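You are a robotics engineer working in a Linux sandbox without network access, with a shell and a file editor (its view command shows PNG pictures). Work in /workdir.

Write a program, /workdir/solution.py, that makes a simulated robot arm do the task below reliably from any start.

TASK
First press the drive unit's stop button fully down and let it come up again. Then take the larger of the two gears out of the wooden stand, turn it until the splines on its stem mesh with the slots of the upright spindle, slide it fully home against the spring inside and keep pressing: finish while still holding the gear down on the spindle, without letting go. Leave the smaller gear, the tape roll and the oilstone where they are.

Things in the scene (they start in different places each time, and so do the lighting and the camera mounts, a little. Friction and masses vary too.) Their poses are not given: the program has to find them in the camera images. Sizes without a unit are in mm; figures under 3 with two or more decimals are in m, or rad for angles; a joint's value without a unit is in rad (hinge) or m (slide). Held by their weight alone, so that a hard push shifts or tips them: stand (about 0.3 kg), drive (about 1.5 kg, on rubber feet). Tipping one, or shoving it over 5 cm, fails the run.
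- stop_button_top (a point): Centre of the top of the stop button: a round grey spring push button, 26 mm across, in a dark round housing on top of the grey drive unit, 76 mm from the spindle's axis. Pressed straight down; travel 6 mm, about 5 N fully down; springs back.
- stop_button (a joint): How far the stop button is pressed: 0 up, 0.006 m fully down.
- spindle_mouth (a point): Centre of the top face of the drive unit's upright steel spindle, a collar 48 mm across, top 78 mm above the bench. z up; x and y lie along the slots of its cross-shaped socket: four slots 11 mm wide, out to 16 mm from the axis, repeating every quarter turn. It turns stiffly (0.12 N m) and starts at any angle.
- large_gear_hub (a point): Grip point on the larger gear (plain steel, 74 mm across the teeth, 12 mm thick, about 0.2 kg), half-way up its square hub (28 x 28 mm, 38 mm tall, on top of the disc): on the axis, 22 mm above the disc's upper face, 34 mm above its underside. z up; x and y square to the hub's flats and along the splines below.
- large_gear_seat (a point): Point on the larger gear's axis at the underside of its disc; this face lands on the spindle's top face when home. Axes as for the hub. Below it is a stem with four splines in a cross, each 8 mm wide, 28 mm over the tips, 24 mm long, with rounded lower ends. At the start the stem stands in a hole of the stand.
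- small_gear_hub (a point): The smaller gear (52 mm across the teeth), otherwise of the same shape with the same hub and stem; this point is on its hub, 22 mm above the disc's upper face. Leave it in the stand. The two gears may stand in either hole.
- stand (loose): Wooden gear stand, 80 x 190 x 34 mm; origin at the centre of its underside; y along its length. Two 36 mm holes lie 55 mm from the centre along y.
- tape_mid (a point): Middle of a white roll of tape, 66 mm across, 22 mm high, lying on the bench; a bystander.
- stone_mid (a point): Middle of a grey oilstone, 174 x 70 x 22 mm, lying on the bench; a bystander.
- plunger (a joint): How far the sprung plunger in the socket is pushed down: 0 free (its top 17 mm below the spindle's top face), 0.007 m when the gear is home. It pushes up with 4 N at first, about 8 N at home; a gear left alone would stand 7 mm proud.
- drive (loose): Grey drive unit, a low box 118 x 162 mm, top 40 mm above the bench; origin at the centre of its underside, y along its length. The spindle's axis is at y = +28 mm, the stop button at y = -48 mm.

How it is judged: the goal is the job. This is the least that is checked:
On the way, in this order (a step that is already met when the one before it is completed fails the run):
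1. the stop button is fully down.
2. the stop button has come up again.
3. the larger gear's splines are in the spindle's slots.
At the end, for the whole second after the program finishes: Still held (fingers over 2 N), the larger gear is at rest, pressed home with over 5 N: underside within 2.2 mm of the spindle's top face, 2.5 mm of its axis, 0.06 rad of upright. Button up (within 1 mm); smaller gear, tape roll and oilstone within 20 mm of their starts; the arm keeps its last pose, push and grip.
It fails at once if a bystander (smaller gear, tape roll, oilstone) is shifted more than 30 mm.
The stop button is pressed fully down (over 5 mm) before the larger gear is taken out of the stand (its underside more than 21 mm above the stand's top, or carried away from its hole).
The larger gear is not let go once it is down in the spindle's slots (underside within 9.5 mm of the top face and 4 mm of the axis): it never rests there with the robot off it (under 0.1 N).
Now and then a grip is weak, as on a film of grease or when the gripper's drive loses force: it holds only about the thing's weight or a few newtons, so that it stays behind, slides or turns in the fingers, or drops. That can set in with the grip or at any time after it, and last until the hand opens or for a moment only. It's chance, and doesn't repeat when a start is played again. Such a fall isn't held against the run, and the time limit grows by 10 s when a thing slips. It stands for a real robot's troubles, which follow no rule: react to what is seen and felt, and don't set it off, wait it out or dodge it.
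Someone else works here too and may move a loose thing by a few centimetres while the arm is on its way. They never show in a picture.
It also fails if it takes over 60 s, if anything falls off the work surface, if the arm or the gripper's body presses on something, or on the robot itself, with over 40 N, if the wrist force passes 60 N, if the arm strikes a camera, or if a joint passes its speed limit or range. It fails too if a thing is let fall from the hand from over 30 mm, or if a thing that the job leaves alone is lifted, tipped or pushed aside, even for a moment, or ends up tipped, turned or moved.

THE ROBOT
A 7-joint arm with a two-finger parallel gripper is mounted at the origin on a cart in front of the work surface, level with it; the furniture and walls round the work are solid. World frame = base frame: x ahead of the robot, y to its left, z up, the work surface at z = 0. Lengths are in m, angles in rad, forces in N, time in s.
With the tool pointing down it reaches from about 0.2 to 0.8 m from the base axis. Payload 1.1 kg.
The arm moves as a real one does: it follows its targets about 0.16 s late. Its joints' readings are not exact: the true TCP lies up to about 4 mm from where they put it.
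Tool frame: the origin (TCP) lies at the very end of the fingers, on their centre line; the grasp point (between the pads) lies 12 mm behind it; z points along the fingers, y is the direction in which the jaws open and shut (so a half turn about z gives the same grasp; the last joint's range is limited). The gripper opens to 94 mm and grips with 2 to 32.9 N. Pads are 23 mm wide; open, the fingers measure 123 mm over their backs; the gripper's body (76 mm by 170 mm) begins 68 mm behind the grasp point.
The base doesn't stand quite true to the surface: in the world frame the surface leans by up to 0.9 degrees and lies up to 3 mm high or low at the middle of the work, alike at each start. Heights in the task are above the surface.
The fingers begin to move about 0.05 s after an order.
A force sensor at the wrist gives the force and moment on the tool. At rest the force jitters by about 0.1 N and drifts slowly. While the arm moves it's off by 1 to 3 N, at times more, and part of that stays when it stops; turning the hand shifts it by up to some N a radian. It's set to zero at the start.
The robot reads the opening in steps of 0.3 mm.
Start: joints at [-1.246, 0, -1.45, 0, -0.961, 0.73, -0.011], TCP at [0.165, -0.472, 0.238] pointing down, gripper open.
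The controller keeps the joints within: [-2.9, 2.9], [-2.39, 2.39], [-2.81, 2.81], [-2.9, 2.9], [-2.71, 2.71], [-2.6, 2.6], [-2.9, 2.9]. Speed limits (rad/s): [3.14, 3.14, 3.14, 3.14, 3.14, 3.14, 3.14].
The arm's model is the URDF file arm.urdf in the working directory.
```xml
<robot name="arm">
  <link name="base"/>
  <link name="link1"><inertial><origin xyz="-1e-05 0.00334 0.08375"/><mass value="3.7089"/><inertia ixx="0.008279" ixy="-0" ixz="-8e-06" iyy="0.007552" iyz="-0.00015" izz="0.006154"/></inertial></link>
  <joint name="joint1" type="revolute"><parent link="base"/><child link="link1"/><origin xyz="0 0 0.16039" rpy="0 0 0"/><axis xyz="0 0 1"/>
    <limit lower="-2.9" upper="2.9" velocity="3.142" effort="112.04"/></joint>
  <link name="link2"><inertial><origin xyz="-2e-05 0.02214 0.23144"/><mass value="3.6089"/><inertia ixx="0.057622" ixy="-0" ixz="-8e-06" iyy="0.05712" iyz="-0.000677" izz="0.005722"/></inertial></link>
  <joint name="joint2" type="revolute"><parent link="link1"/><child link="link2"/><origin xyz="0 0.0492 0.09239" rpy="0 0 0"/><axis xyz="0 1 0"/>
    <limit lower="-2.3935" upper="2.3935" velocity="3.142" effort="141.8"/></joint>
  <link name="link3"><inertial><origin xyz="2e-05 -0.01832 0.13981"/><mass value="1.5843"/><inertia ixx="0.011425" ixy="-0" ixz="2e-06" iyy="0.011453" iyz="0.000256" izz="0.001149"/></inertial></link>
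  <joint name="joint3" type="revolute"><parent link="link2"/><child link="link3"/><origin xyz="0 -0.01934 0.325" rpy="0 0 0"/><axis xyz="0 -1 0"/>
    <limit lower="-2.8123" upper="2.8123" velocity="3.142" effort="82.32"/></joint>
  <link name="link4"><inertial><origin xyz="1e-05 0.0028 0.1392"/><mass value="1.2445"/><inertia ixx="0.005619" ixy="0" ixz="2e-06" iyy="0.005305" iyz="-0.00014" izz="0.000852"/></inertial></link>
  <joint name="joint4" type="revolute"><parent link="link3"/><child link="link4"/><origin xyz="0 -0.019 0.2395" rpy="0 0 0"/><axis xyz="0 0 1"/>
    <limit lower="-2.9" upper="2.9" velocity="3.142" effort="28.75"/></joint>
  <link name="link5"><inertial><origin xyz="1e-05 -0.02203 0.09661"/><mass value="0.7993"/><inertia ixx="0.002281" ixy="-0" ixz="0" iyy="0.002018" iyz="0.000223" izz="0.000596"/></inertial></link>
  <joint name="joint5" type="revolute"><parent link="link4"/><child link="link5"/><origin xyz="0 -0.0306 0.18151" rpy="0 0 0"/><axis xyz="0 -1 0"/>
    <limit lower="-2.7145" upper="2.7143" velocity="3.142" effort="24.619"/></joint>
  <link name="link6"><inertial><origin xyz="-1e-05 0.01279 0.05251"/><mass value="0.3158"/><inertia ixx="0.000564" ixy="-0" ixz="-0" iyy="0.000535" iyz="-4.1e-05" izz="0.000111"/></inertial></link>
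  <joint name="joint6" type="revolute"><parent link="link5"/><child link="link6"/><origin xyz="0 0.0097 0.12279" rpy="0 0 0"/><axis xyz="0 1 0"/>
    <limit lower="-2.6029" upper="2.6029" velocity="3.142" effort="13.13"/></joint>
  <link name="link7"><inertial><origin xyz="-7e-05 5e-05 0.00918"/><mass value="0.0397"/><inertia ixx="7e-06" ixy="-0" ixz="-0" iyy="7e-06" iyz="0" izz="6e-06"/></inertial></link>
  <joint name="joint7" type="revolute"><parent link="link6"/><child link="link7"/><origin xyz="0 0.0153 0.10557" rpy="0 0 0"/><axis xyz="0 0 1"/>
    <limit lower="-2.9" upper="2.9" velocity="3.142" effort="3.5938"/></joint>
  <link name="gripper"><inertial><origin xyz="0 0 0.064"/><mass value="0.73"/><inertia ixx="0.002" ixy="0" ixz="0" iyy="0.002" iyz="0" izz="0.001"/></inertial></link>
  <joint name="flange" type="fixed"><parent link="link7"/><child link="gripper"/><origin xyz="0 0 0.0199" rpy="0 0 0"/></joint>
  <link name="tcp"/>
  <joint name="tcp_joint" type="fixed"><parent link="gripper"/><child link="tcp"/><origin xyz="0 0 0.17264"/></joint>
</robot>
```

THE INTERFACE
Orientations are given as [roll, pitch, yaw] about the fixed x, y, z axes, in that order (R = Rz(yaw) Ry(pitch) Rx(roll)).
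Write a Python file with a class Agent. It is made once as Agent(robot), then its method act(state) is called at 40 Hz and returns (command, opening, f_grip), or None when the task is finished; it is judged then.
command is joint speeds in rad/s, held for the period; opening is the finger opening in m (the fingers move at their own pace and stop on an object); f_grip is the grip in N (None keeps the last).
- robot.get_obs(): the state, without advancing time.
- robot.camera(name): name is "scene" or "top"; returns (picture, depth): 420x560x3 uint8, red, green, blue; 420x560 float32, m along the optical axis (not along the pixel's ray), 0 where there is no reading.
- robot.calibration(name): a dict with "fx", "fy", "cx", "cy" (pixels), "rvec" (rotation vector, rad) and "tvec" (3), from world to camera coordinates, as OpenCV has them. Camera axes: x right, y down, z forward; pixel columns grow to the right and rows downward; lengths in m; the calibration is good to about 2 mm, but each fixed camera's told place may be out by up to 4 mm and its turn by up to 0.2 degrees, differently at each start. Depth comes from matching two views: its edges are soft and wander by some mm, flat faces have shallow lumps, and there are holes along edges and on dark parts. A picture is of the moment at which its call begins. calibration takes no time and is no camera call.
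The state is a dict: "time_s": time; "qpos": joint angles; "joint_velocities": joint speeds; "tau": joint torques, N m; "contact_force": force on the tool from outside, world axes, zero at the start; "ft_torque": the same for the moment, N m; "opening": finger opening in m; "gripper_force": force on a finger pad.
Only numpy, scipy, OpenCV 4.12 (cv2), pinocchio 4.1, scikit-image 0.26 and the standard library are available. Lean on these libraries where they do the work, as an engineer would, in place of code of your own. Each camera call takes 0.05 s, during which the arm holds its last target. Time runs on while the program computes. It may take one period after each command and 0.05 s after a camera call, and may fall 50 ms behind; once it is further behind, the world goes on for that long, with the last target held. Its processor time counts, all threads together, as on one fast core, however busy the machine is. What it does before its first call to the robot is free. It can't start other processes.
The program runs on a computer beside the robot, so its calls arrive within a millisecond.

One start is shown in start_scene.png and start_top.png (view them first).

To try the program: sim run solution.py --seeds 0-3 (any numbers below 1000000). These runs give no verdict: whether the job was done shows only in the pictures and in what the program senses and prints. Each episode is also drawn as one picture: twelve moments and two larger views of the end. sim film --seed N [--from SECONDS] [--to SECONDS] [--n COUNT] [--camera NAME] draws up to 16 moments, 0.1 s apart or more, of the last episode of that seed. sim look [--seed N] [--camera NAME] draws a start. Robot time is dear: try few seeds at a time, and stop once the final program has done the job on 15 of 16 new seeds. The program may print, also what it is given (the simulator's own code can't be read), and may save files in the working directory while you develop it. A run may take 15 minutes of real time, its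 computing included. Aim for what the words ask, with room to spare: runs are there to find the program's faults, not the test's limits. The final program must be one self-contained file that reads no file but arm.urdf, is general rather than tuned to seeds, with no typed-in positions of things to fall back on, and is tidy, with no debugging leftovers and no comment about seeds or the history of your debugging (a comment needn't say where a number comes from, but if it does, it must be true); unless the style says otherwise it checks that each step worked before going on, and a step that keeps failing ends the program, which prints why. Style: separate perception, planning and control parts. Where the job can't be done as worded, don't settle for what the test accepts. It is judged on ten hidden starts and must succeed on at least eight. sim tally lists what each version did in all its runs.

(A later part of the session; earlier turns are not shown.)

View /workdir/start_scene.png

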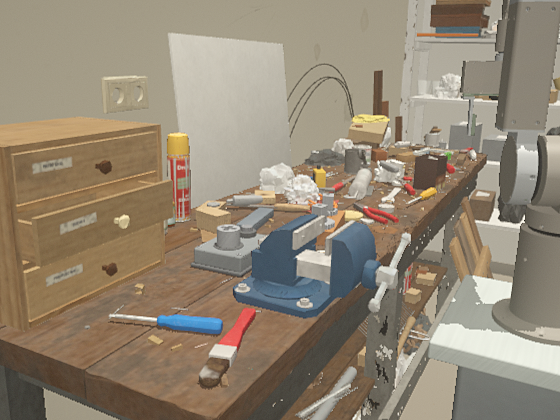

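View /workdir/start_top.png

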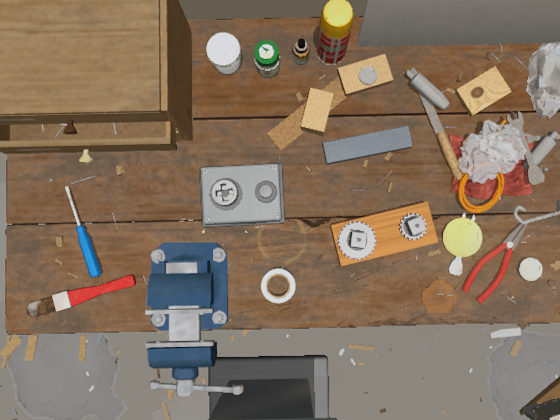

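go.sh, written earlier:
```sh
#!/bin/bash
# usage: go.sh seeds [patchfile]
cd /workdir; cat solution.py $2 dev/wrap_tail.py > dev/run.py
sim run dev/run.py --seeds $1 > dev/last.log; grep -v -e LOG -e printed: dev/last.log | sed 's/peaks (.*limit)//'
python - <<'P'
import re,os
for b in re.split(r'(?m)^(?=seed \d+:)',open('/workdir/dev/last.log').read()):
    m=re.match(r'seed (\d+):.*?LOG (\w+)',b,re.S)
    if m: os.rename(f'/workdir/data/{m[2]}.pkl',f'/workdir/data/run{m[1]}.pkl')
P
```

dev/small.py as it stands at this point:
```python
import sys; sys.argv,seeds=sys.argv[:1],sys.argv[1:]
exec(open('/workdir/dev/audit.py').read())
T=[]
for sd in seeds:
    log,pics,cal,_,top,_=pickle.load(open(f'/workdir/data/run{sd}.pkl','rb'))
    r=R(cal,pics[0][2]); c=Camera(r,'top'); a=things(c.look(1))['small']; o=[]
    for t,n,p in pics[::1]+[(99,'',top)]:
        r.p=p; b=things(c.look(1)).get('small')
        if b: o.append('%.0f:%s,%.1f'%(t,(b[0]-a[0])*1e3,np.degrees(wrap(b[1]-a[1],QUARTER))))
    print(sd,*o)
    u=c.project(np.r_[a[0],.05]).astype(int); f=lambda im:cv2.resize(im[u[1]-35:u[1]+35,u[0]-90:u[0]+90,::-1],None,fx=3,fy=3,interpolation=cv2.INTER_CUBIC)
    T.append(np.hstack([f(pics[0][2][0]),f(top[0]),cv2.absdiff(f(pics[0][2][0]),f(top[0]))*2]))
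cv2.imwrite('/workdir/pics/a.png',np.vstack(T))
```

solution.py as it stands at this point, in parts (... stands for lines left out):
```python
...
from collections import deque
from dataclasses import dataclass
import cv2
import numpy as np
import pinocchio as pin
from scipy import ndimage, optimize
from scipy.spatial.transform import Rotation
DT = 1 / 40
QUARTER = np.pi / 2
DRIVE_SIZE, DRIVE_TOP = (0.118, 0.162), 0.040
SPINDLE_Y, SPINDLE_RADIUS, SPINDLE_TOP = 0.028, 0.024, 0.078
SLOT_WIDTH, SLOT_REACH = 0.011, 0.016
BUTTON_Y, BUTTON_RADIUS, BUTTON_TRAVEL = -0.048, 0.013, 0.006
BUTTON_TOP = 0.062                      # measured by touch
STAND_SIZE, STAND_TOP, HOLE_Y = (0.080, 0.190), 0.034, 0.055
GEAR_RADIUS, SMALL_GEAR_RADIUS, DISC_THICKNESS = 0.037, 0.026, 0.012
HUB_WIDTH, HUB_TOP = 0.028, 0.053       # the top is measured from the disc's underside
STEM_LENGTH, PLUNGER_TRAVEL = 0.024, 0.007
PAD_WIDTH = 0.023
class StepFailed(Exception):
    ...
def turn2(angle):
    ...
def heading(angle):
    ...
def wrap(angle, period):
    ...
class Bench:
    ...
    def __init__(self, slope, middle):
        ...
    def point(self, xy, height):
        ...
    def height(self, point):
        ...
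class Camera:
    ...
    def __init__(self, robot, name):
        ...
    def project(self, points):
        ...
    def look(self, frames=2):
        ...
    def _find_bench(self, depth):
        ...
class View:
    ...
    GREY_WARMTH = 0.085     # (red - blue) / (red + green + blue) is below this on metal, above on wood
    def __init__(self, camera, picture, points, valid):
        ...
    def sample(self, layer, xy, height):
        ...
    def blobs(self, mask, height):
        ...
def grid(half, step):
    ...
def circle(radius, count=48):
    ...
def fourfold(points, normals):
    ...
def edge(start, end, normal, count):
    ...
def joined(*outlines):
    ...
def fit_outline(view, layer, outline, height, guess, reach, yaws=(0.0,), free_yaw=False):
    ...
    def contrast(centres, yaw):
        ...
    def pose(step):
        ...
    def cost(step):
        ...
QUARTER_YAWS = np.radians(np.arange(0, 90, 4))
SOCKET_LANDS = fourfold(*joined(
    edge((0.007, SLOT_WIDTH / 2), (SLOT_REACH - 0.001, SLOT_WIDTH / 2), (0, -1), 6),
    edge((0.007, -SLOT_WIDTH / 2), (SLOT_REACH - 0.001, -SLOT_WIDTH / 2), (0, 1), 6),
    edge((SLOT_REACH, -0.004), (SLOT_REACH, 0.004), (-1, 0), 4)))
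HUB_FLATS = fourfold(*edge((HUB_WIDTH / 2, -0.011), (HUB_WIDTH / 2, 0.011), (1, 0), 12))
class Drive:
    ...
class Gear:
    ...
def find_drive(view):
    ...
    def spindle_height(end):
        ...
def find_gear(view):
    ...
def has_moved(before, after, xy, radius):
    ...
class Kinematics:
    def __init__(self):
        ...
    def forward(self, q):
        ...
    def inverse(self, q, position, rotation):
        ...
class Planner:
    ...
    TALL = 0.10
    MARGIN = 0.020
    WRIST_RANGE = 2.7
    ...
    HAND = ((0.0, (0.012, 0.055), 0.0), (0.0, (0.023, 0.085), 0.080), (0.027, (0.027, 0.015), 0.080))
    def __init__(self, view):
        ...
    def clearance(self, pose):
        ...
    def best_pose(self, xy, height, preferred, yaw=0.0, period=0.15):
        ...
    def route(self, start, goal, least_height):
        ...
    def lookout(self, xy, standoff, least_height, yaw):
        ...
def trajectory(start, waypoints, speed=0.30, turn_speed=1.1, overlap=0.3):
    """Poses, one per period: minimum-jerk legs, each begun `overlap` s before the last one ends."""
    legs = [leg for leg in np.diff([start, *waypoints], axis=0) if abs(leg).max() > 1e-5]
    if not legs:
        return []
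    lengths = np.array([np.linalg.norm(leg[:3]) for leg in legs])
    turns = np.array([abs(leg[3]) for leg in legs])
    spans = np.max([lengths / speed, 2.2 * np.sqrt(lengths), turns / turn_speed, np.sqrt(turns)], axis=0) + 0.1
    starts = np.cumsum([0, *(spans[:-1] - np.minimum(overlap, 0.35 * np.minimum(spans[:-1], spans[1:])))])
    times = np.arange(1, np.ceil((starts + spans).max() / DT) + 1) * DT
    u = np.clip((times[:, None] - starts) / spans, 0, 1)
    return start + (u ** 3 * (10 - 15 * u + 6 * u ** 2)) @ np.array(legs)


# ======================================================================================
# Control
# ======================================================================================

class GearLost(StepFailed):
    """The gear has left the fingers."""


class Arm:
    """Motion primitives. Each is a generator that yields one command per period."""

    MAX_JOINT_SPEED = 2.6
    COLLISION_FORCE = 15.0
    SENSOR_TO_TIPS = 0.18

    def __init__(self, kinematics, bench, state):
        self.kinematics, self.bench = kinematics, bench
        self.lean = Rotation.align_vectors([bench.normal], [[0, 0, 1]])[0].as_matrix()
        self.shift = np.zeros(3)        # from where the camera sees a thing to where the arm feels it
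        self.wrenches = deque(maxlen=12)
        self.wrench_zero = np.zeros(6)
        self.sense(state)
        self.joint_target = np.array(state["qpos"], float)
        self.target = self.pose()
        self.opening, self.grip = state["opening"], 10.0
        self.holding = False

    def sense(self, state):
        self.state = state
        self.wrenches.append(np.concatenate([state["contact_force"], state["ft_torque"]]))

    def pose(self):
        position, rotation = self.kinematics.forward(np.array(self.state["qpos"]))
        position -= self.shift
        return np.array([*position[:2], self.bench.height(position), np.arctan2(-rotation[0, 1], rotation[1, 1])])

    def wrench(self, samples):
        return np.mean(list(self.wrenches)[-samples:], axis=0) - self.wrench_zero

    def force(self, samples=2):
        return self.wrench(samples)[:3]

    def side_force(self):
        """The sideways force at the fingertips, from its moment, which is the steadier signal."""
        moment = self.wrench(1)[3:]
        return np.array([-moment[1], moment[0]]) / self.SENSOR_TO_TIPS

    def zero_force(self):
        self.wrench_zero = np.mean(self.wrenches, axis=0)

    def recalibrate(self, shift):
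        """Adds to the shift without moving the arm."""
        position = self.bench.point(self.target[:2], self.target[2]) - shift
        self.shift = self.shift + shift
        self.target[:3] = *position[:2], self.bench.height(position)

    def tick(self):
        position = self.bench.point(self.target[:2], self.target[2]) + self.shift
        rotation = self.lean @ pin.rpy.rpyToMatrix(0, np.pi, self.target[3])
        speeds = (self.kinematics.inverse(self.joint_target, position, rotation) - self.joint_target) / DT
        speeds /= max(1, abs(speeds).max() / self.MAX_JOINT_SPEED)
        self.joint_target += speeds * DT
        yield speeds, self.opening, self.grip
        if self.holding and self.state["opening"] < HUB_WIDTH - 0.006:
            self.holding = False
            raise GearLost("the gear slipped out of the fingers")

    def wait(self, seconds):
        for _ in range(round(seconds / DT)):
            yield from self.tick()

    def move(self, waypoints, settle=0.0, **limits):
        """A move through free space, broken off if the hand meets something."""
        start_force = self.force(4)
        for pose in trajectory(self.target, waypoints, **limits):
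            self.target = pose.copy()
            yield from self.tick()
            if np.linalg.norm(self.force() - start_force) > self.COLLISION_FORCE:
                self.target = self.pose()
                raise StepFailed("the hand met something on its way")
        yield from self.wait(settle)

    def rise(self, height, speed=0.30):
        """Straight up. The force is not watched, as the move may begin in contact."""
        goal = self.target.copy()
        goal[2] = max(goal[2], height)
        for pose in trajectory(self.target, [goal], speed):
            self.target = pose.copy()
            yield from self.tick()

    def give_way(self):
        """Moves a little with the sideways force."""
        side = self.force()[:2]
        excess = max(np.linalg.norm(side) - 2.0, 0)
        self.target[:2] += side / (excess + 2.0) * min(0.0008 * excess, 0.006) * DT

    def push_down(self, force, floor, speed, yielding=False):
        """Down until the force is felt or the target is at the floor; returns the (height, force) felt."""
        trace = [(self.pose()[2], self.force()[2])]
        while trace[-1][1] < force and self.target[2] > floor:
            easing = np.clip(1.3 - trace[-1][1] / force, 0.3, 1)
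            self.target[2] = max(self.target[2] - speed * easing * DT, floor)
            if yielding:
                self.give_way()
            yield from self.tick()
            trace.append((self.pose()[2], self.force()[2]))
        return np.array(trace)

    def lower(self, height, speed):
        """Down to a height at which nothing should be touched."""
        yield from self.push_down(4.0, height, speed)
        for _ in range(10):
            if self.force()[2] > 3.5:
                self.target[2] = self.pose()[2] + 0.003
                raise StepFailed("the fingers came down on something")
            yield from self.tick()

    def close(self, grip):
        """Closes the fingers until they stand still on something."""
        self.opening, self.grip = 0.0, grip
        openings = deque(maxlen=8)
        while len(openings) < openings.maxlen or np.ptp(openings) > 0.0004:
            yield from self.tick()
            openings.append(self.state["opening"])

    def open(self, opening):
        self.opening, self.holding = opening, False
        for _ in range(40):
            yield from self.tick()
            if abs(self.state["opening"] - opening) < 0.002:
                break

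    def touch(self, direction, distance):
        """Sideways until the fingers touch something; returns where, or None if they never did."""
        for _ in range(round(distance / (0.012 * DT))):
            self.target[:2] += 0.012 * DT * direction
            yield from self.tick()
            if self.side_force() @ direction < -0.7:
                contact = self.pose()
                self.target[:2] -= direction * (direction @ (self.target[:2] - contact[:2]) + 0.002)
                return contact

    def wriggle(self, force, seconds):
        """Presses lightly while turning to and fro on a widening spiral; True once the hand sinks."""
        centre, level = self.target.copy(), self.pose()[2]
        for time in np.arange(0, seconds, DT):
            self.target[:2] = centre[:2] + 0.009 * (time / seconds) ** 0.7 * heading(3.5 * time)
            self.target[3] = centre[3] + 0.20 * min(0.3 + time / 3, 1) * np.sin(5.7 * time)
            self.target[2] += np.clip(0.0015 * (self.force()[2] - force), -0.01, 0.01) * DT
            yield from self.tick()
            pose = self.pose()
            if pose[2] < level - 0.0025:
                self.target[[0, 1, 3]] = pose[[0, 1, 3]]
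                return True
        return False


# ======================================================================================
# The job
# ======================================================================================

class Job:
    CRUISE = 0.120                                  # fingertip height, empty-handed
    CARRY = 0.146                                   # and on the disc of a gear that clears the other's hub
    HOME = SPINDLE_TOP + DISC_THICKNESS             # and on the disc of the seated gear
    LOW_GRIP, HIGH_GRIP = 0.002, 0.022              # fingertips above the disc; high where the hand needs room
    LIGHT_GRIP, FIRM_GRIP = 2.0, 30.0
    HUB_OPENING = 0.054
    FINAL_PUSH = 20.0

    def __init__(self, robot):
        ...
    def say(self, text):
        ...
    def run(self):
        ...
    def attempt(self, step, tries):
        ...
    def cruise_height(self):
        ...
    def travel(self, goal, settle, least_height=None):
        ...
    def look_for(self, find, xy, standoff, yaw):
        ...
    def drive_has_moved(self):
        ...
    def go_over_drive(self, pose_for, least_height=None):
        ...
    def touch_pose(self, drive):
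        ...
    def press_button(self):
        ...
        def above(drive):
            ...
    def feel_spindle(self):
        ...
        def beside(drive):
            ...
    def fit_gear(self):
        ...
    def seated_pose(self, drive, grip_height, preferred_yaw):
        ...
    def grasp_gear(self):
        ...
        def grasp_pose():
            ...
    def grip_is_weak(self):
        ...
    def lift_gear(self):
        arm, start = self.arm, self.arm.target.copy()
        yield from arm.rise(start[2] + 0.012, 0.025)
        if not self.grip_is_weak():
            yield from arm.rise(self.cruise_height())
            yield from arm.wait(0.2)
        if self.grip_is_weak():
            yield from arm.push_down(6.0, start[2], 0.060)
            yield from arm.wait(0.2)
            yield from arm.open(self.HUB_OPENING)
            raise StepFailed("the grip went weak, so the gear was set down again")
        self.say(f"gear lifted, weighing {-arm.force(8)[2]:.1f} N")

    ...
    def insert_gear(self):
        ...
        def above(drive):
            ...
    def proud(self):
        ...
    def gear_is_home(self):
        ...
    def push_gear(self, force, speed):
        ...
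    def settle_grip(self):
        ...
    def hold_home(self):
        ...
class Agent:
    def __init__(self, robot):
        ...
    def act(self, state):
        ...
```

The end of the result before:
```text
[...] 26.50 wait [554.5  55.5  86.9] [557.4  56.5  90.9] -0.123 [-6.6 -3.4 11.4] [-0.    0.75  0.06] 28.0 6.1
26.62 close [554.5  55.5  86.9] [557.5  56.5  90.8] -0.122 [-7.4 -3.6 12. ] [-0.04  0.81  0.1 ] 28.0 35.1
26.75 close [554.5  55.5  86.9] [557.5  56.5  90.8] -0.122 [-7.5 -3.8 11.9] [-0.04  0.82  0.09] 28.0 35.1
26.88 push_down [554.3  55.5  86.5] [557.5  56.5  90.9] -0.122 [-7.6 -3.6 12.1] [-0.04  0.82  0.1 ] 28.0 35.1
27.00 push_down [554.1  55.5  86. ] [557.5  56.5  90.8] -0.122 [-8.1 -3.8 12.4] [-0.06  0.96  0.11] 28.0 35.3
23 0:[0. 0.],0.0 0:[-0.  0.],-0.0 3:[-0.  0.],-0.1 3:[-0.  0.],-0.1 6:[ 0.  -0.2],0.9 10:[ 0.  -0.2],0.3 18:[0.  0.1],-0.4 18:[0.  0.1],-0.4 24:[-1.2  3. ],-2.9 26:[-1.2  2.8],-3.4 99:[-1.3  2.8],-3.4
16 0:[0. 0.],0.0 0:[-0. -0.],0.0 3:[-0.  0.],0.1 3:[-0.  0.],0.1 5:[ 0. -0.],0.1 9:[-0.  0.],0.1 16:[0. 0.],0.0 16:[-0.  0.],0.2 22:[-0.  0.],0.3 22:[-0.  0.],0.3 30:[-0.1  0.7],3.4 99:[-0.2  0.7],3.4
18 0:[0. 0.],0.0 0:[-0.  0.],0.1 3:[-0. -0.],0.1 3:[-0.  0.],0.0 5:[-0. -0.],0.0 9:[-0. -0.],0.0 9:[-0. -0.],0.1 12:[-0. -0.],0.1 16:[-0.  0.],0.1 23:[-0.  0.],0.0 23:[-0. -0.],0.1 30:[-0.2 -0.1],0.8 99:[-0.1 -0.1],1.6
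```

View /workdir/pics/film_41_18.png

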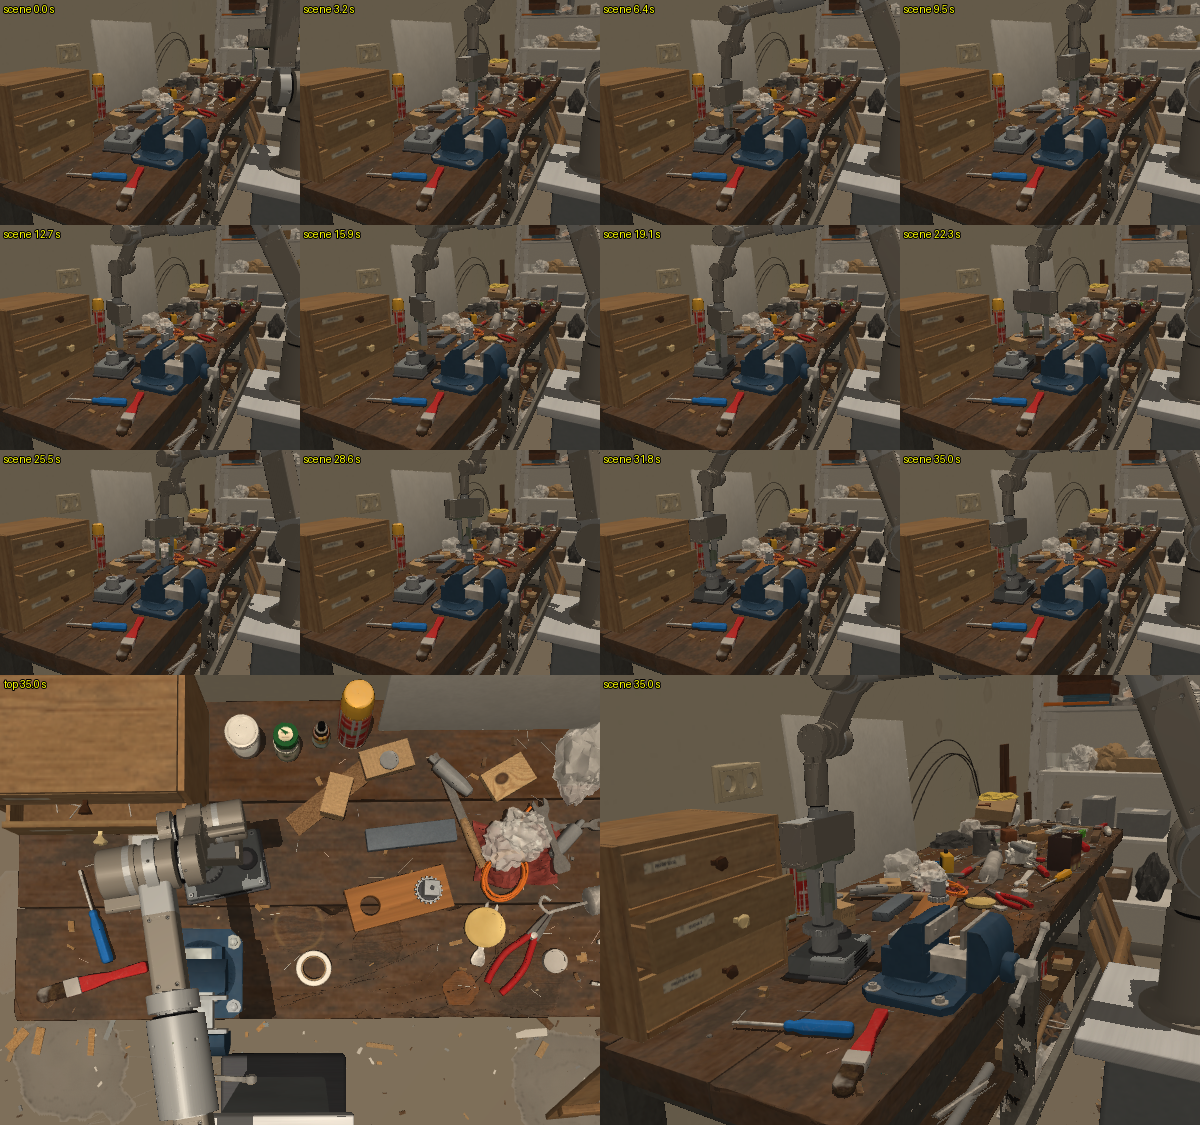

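```bash
cd /workdir; python - <<'E'
exec(open('dev/ed.py').read())
between("    def close(self","    def open(self",'''    def close(self, grip):
        """Closes the fingers until both their opening and their force are steady."""
        self.opening, self.grip = 0.0, grip
        readings = deque(maxlen=7)
        for _ in range(60):
            yield from self.tick()
            readings.append((self.state["opening"], self.state["gripper_force"]))
            if len(readings) == readings.maxlen and (np.ptp(readings, axis=0) < (0.0004, 1.0)).all():
                break

''')
rep('''    def rise(self, height, speed=0.30):
        """Straight up. The force is not watched, as the move may begin in contact."""
        goal = self.target.copy()
        goal[2] = max(goal[2], height)
''','''    def rise(self, height, speed=0.30, outward=0.0):
        """Up, and `outward` from the base. The force is not watched, as the move may begin in contact."""
        goal = self.target.copy()
        goal[:2] *= 1 + outward / np.linalg.norm(goal[:2])
        goal[2] = max(goal[2], height)
''')
rep('''        yield from arm.rise(start[2] + 0.012, 0.025)
        if not self.grip_is_weak():
            yield from arm.rise(self.cruise_height())
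''','''        yield from arm.rise(start[2] + 0.012, 0.025, self.LIFT_SWERVE)
        if not self.grip_is_weak():
            yield from arm.rise(self.cruise_height(), outward=-self.LIFT_SWERVE)
''')
rep("    HUB_OPENING = 0.054\n","    HUB_OPENING = 0.054\n    LIFT_SWERVE = 0.003                             # joint friction pulls the hand inward as it starts to rise\n")
save()
E
cat > dev/drop.py <<'E'

# ---- dev: fault injection, the fingers loosen at a random moment of lift or carry
_B=Agent
class Agent(_B):
    def __init__(s,robot):
        super().__init__(robot); s.t0=None; s.delay=np.random.default_rng().uniform(1.7,3.0)
    def act(s,st):
        c=super().act(st)
        if s.t0 is None and s.job.arm.holding: s.t0=st['time_s']
        if c is not None and s.t0 and 0<st['time_s']-s.t0-s.delay<.35:
            if s.delay>0 and not hasattr(s,'said'): s.said=1; print('INJECT',round(s.delay,2),s.job.arm.pose().round(3))
            return c[0],.0295,c[2]
        return c
E
dev/go.sh 24-29 dev/drop.py | grep -v -e button -e felt -e drawn
cat > dev/ends.py <<'E'
import sys,pickle,cv2,numpy as np
T=[]
for s in sys.argv[1:]:
    d=pickle.load(open(f'/workdir/data/run{s}.pkl','rb')); im=cv2.resize(d[4][0][120:300,160:460,::-1],None,fx=2,fy=2,interpolation=cv2.INTER_CUBIC); cv2.putText(im,s,(5,20),0,.7,(0,255,255),2); T.append(im)
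T+=[T[0]*0]*(-len(T)%3)
cv2.imwrite('/workdir/pics/a.png',np.vstack([np.hstack(T[i:i+3]) for i in range(0,len(T),3)]))
E
python dev/ends.py 24 25 26 27 28 29
```

View /workdir/pics/a.png

```text
seed 24: ran (33.76 s, 0.08 s of it while the program computed)
  : {'wrist_N': 19.34, 'joint_speed': 0.47}; upsets: ['drive was moved 35 mm at 2.5 s']
    [20.1 s] gear gripped -0.0 False yaw -0.21 0.10 30
    [21.7 s] gear lifted, weighing 2.3 N
    INJECT 2.75 [0.553 0.011 0.151 0.06 ]
    [23.4 s] fit_gear failed: the gear slipped out of the fingers
    [26.3 s] fit_gear failed: the larger gear is not to be seen
    [28.3 s] fit_gear failed: the larger gear is not to be seen
    [30.3 s] fit_gear failed: the larger gear is not to be seen
    [32.3 s] fit_gear failed: the larger gear is not to be seen
    [32.3 s] giving up: fit_gear failed 5 times
seed 25: ran (32.92 s, 0.09 s of it while the program computed)
  : {'wrist_N': 20.59, 'joint_speed': 0.46}
    [19.8 s] gear gripped -0.1 False yaw 0.39 0.76 30
    [21.4 s] gear lifted, weighing 1.9 N
    INJECT 2.2 [ 0.527 -0.092  0.154  0.51 ]
    [22.5 s] fit_gear failed: the gear slipped out of the fingers
    [25.5 s] fit_gear failed: the larger gear is not to be seen
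    [27.5 s] fit_gear failed: the larger gear is not to be seen
    [29.4 s] fit_gear failed: the larger gear is not to be seen
    [31.4 s] fit_gear failed: the larger gear is not to be seen
    [31.4 s] giving up: fit_gear failed 5 times
seed 26: ran (33.71 s, 0.08 s of it while the program computed)
  : {'wrist_N': 19.07, 'joint_speed': 0.46}
    [19.9 s] gear gripped -0.1 False yaw -0.21 0.55 30
    [21.5 s] gear lifted, weighing 1.9 N
    INJECT 2.8 [0.573 0.053 0.153 0.533]
    [23.3 s] fit_gear failed: the gear slipped out of the fingers
    [26.3 s] fit_gear failed: the larger gear is not to be seen
    [28.3 s] fit_gear failed: the larger gear is not to be seen
    [30.2 s] fit_gear failed: the larger gear is not to be seen
    [32.2 s] fit_gear failed: the larger gear is not to be seen
    [32.2 s] giving up: fit_gear failed 5 times
seed 27: ran (33.11 s, 0.08 s of it while the program computed)
  : {'wrist_N': 19.27, 'joint_speed': 0.5}; upsets: ['drive was moved 32 mm at 2.3 s']
    [19.6 s] gear gripped 0.0 False yaw 0.51 0.54 30
    [21.2 s] gear lifted, weighing 1.6 N
    INJECT 2.4 [ 0.549 -0.187  0.152  0.518]
    [22.5 s] fit_gear failed: the gear slipped out of the fingers
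    [25.7 s] fit_gear failed: the larger gear is not to be seen
    [27.7 s] fit_gear failed: the larger gear is not to be seen
    [29.6 s] fit_gear failed: the larger gear is not to be seen
    [31.6 s] fit_gear failed: the larger gear is not to be seen
    [31.6 s] giving up: fit_gear failed 5 times
seed 28: ran (33.67 s, 0.07 s of it while the program computed)
  : {'wrist_N': 19.32, 'joint_speed': 0.81}
    [20.5 s] gear gripped -0.0 True yaw 0.43 0.66 30
    [22.1 s] gear lifted, weighing 1.8 N
    INJECT 2.05 [ 0.514 -0.125  0.171  0.449]
    [23.1 s] fit_gear failed: the gear slipped out of the fingers
    [26.2 s] fit_gear failed: the larger gear is not to be seen
    [28.2 s] fit_gear failed: the larger gear is not to be seen
    [30.2 s] fit_gear failed: the larger gear is not to be seen
    [32.2 s] fit_gear failed: the larger gear is not to be seen
    [32.2 s] giving up: fit_gear failed 5 times
seed 29: ran (33.37 s, 0.1 s of it while the program computed)
  : {'wrist_N': 20.45, 'joint_speed': 0.48}
    [20.5 s] gear gripped -0.1 False yaw -0.44 -0.68 30
    [22.1 s] gear lifted, weighing 2.3 N
    INJECT 1.99 [ 0.468 -0.282  0.152 -0.448]
    [22.9 s] fit_gear failed: the gear slipped out of the fingers
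    [25.9 s] fit_gear failed: the larger gear is not to be seen
    [27.9 s] fit_gear failed: the larger gear is not to be seen
    [29.9 s] fit_gear failed: the larger gear is not to be seen
    [31.9 s] fit_gear failed: the larger gear is not to be seen
    [31.9 s] giving up: fit_gear failed 5 times
6 run
```

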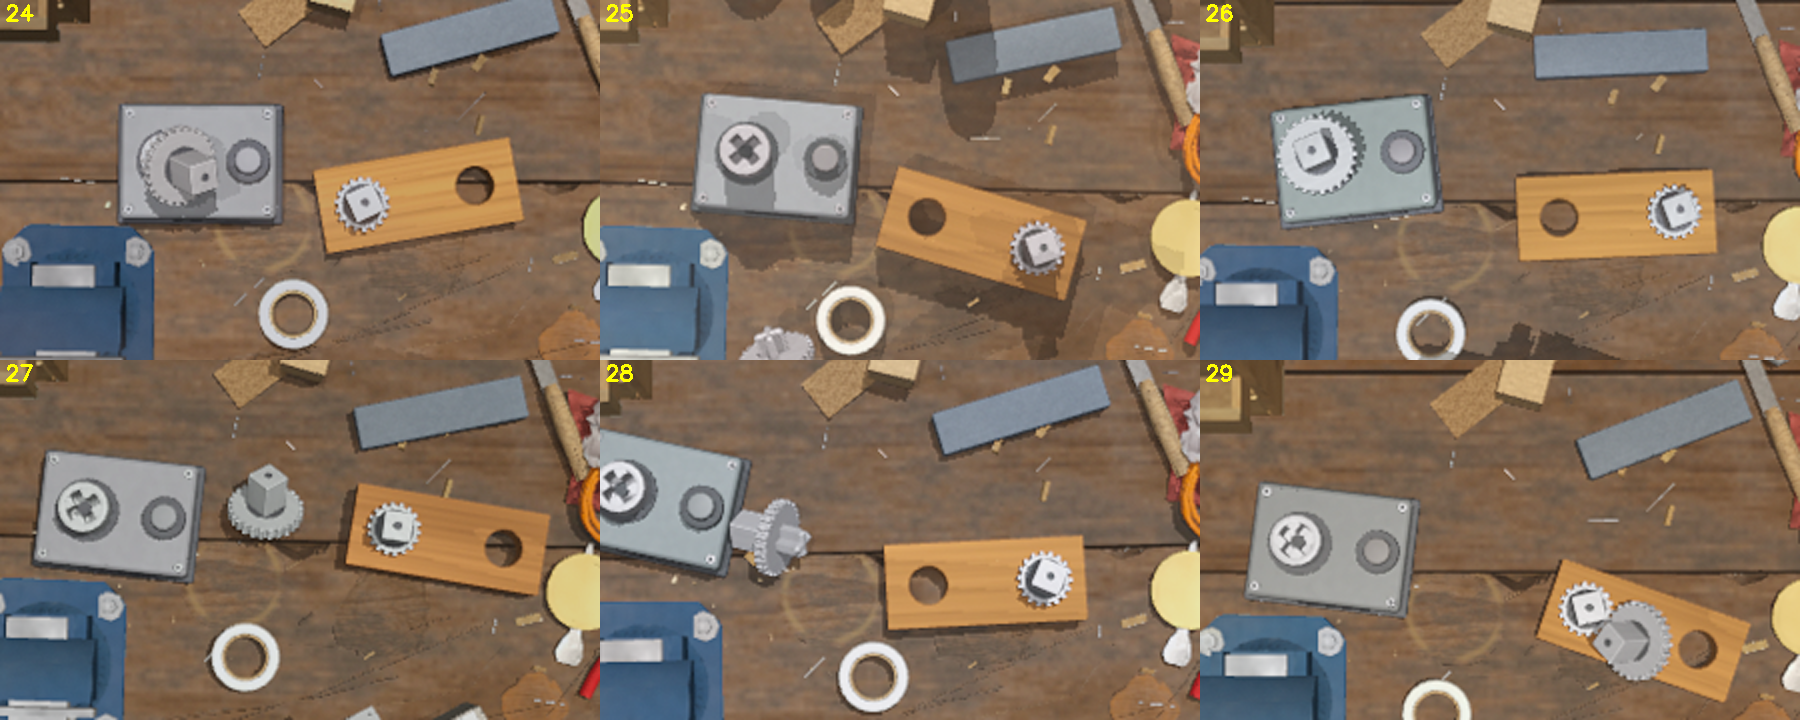

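```bash
cd /workdir; mkdir -p data/drops; for s in 24 25 26 27 28 29; do cp data/run$s.pkl data/drops/; done; dev/go.sh 30-41 | grep -v -e "button pressed" -e felt -e drawn; python dev/audit.py 30 31 32 33 34 35 36 37 38 39 40 41 | cut -c1-110
```

```text
seed 30: ran (28.85 s, 0.1 s of it while the program computed)
  : {'wrist_N': 19.94, 'joint_speed': 0.62}
    [19.9 s] gear gripped -0.0 False yaw 0.87 0.46 30
    [21.5 s] gear lifted, weighing 2.2 N
    [27.4 s] gear home and held down with 21 N  0.5 [-4.9  0.4 21.4] [2.1 0. ]
seed 31: ran (32.67 s, 0.12 s of it while the program computed)
  : {'wrist_N': 20.21, 'joint_speed': 0.45}; upsets: ['drive was moved 18 mm at 3.2 s']
    [ 4.7 s] the drive has been moved
    [23.7 s] gear gripped -0.1 False yaw 0.05 0.23 30
    [25.2 s] gear lifted, weighing 1.9 N
    [31.3 s] gear home and held down with 22 N  0.2 [-6.1 -1.2 21.7] [1.2 0.4]
seed 32: ran (29.13 s, 0.11 s of it while the program computed)
  : {'wrist_N': 18.76, 'joint_speed': 0.64}
    [19.8 s] gear gripped 0.0 False yaw 0.88 0.20 30
    [21.4 s] gear lifted, weighing 1.6 N
    [27.7 s] gear home and held down with 19 N  0.1 [-5.  -0.4 19.2] [2.  0.7]
seed 33: ran (33.05 s, 0.1 s of it while the program computed)
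  : {'wrist_N': 22.02, 'joint_speed': 0.54}; upsets: ['drive was moved 18 mm at 3.4 s']
    [ 4.7 s] the drive has been moved
    [23.9 s] gear gripped -0.0 False yaw 0.51 0.00 30
    [25.5 s] gear lifted, weighing 1.8 N
    [31.6 s] gear home and held down with 23 N  0.3 [-7.  -0.1 22.8] [1.5 0.6]
seed 34: ran (28.83 s, 0.06 s of it while the program computed)
  : {'wrist_N': 20.37, 'joint_speed': 0.45}
    [19.7 s] gear gripped 0.0 False yaw 0.16 0.07 30
    [21.3 s] gear lifted, weighing 1.9 N
    [27.4 s] gear home and held down with 21 N  0.7 [-5.8  0.3 21.4] [1.6 0.3]
seed 35: ran (29.09 s, 0.07 s of it while the program computed)
  : {'wrist_N': 21.52, 'joint_speed': 0.47}; upsets: ['drive was moved 22 mm at 2.2 s']
    [20.0 s] gear gripped -0.1 False yaw 0.10 -0.38 30
    [21.6 s] gear lifted, weighing 2.2 N
    [27.7 s] gear home and held down with 23 N  0.2 [-6.  -0.2 23.4] [2.  0.5]
seed 36: ran (29.12 s, 0.07 s of it while the program computed)
  : {'wrist_N': 20.49, 'joint_speed': 0.6}
    [20.1 s] gear gripped 0.0 False yaw 0.79 0.23 30
    [21.6 s] gear lifted, weighing 1.4 N
    [27.7 s] gear home and held down with 22 N  0.5 [-5.9 -0.7 22.2] [ 1.8 -0. ]
seed 37: ran (28.58 s, 0.08 s of it while the program computed)
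  : {'wrist_N': 21.68, 'joint_speed': 0.47}
    [19.6 s] gear gripped -0.0 False yaw -0.24 -0.16 30
    [21.2 s] gear lifted, weighing 1.9 N
    [27.2 s] gear home and held down with 23 N  0.2 [-6.2 -0.4 23. ] [1.5 0.7]
seed 38: ran (28.6 s, 0.07 s of it while the program computed)
  : {'wrist_N': 21.72, 'joint_speed': 0.55}; upsets: ['drive was moved 34 mm at 2.2 s']
    [19.6 s] gear gripped -0.0 False yaw -0.15 0.73 30
    [21.2 s] gear lifted, weighing 2.1 N
    [27.2 s] gear home and held down with 23 N  0.4 [-6.6 -0.9 22.9] [1.  0.2]
seed 39: ran (28.6 s, 0.07 s of it while the program computed)
  : {'wrist_N': 19.65, 'joint_speed': 0.47}
    [19.6 s] gear gripped -0.0 False yaw 0.06 0.02 30
    [21.2 s] gear lifted, weighing 2.4 N
    [27.2 s] gear home and held down with 21 N  0.6 [-6.1  0.2 21.4] [1.5 0.7]
seed 40: ran (35.48 s, 0.06 s of it while the program computed)
  : {'wrist_N': 21.69, 'joint_speed': 0.48}
    [20.0 s] fit_gear failed: the grip is weak
    [26.2 s] gear gripped 0.0 False yaw -0.68 0.07 30
    [27.8 s] gear lifted, weighing 1.9 N
    [34.1 s] gear home and held down with 23 N  0.6 [-6.9 -1.  22.6] [-0.4  0.1]
seed 41: ran (29.3 s, 0.07 s of it while the program computed)
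  : {'wrist_N': 20.15, 'joint_speed': 0.81}; upsets: ['drive was moved 15 mm at 2.3 s']
    [20.2 s] gear gripped -0.1 False yaw -1.10 -2.48 30
    [21.8 s] gear lifted, weighing 2.2 N
    [27.9 s] gear home and held down with 22 N  0.3 [-5.3 -0.1 22. ] [1.9 0.6]
12 run
30 free dM 0.13@22.9 touch 3.4N entry side 0.8 z 3.7 {'small': (array([ 0., -0.]), -0.0), 'tape': (array([0., 
31 free dM 0.15@26.7 touch 3.1N entry side 2.5 z 0.9 {'small': (array([-0.,  0.]), -0.1), 'tape': (array([-0.5
32 free dM 0.10@8.4 touch 3.4N entry side 0.9 z 0.3 {'small': (array([0., 0.]), -0.1), 'tape': (array([0., 0.]
33 free dM 0.15@27.1 touch 3.6N entry side 1.6 z 0.9 {'small': (array([-0.1,  0.3]), 0.1), 'tape': (array([0.,
34 free dM 0.13@22.5 touch 3.7N entry side 2.4 z 4.6 {'small': (array([-0. ,  0.1]), -0.3), 'tape': (array([0.
35 free dM 0.15@23.0 touch 4.9N entry side 1.0 z 3.2 {'small': (array([ 0., -0.]), -0.0), 'tape': (array([1., 
36 free dM 0.13@23.2 touch 3.0N entry side 1.2 z 4.1 {'small': (array([0. , 0.1]), -0.1), 'tape': (array([0., 
37 free dM 0.13@22.6 touch 5.2N entry side 0.6 z 0.6 {'small': (array([0., 0.]), 0.0), 'tape': (array([0., 0.]
38 free dM 0.15@22.7 touch 4.1N entry side 1.8 z 4.4 {'small': (array([ 0., -0.]), -0.0), 'tape': (array([ 0.,
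39 free dM 0.14@22.7 touch 3.6N entry side 2.8 z 4.4 {'small': (array([ 0., -0.]), 0.1), 'tape': (array([0., 0
40 free dM 0.15@28.1 touch 3.8N entry side 6.9 z 6.2 {'small': (array([-0., -0.]), -0.0), 'tape': (array([0., 
41 free dM 0.15@23.3 touch 4.0N entry side 1.5 z 3.8 {'small': (array([0., 0.]), -0.0), 'tape': (array([0., 0.
```

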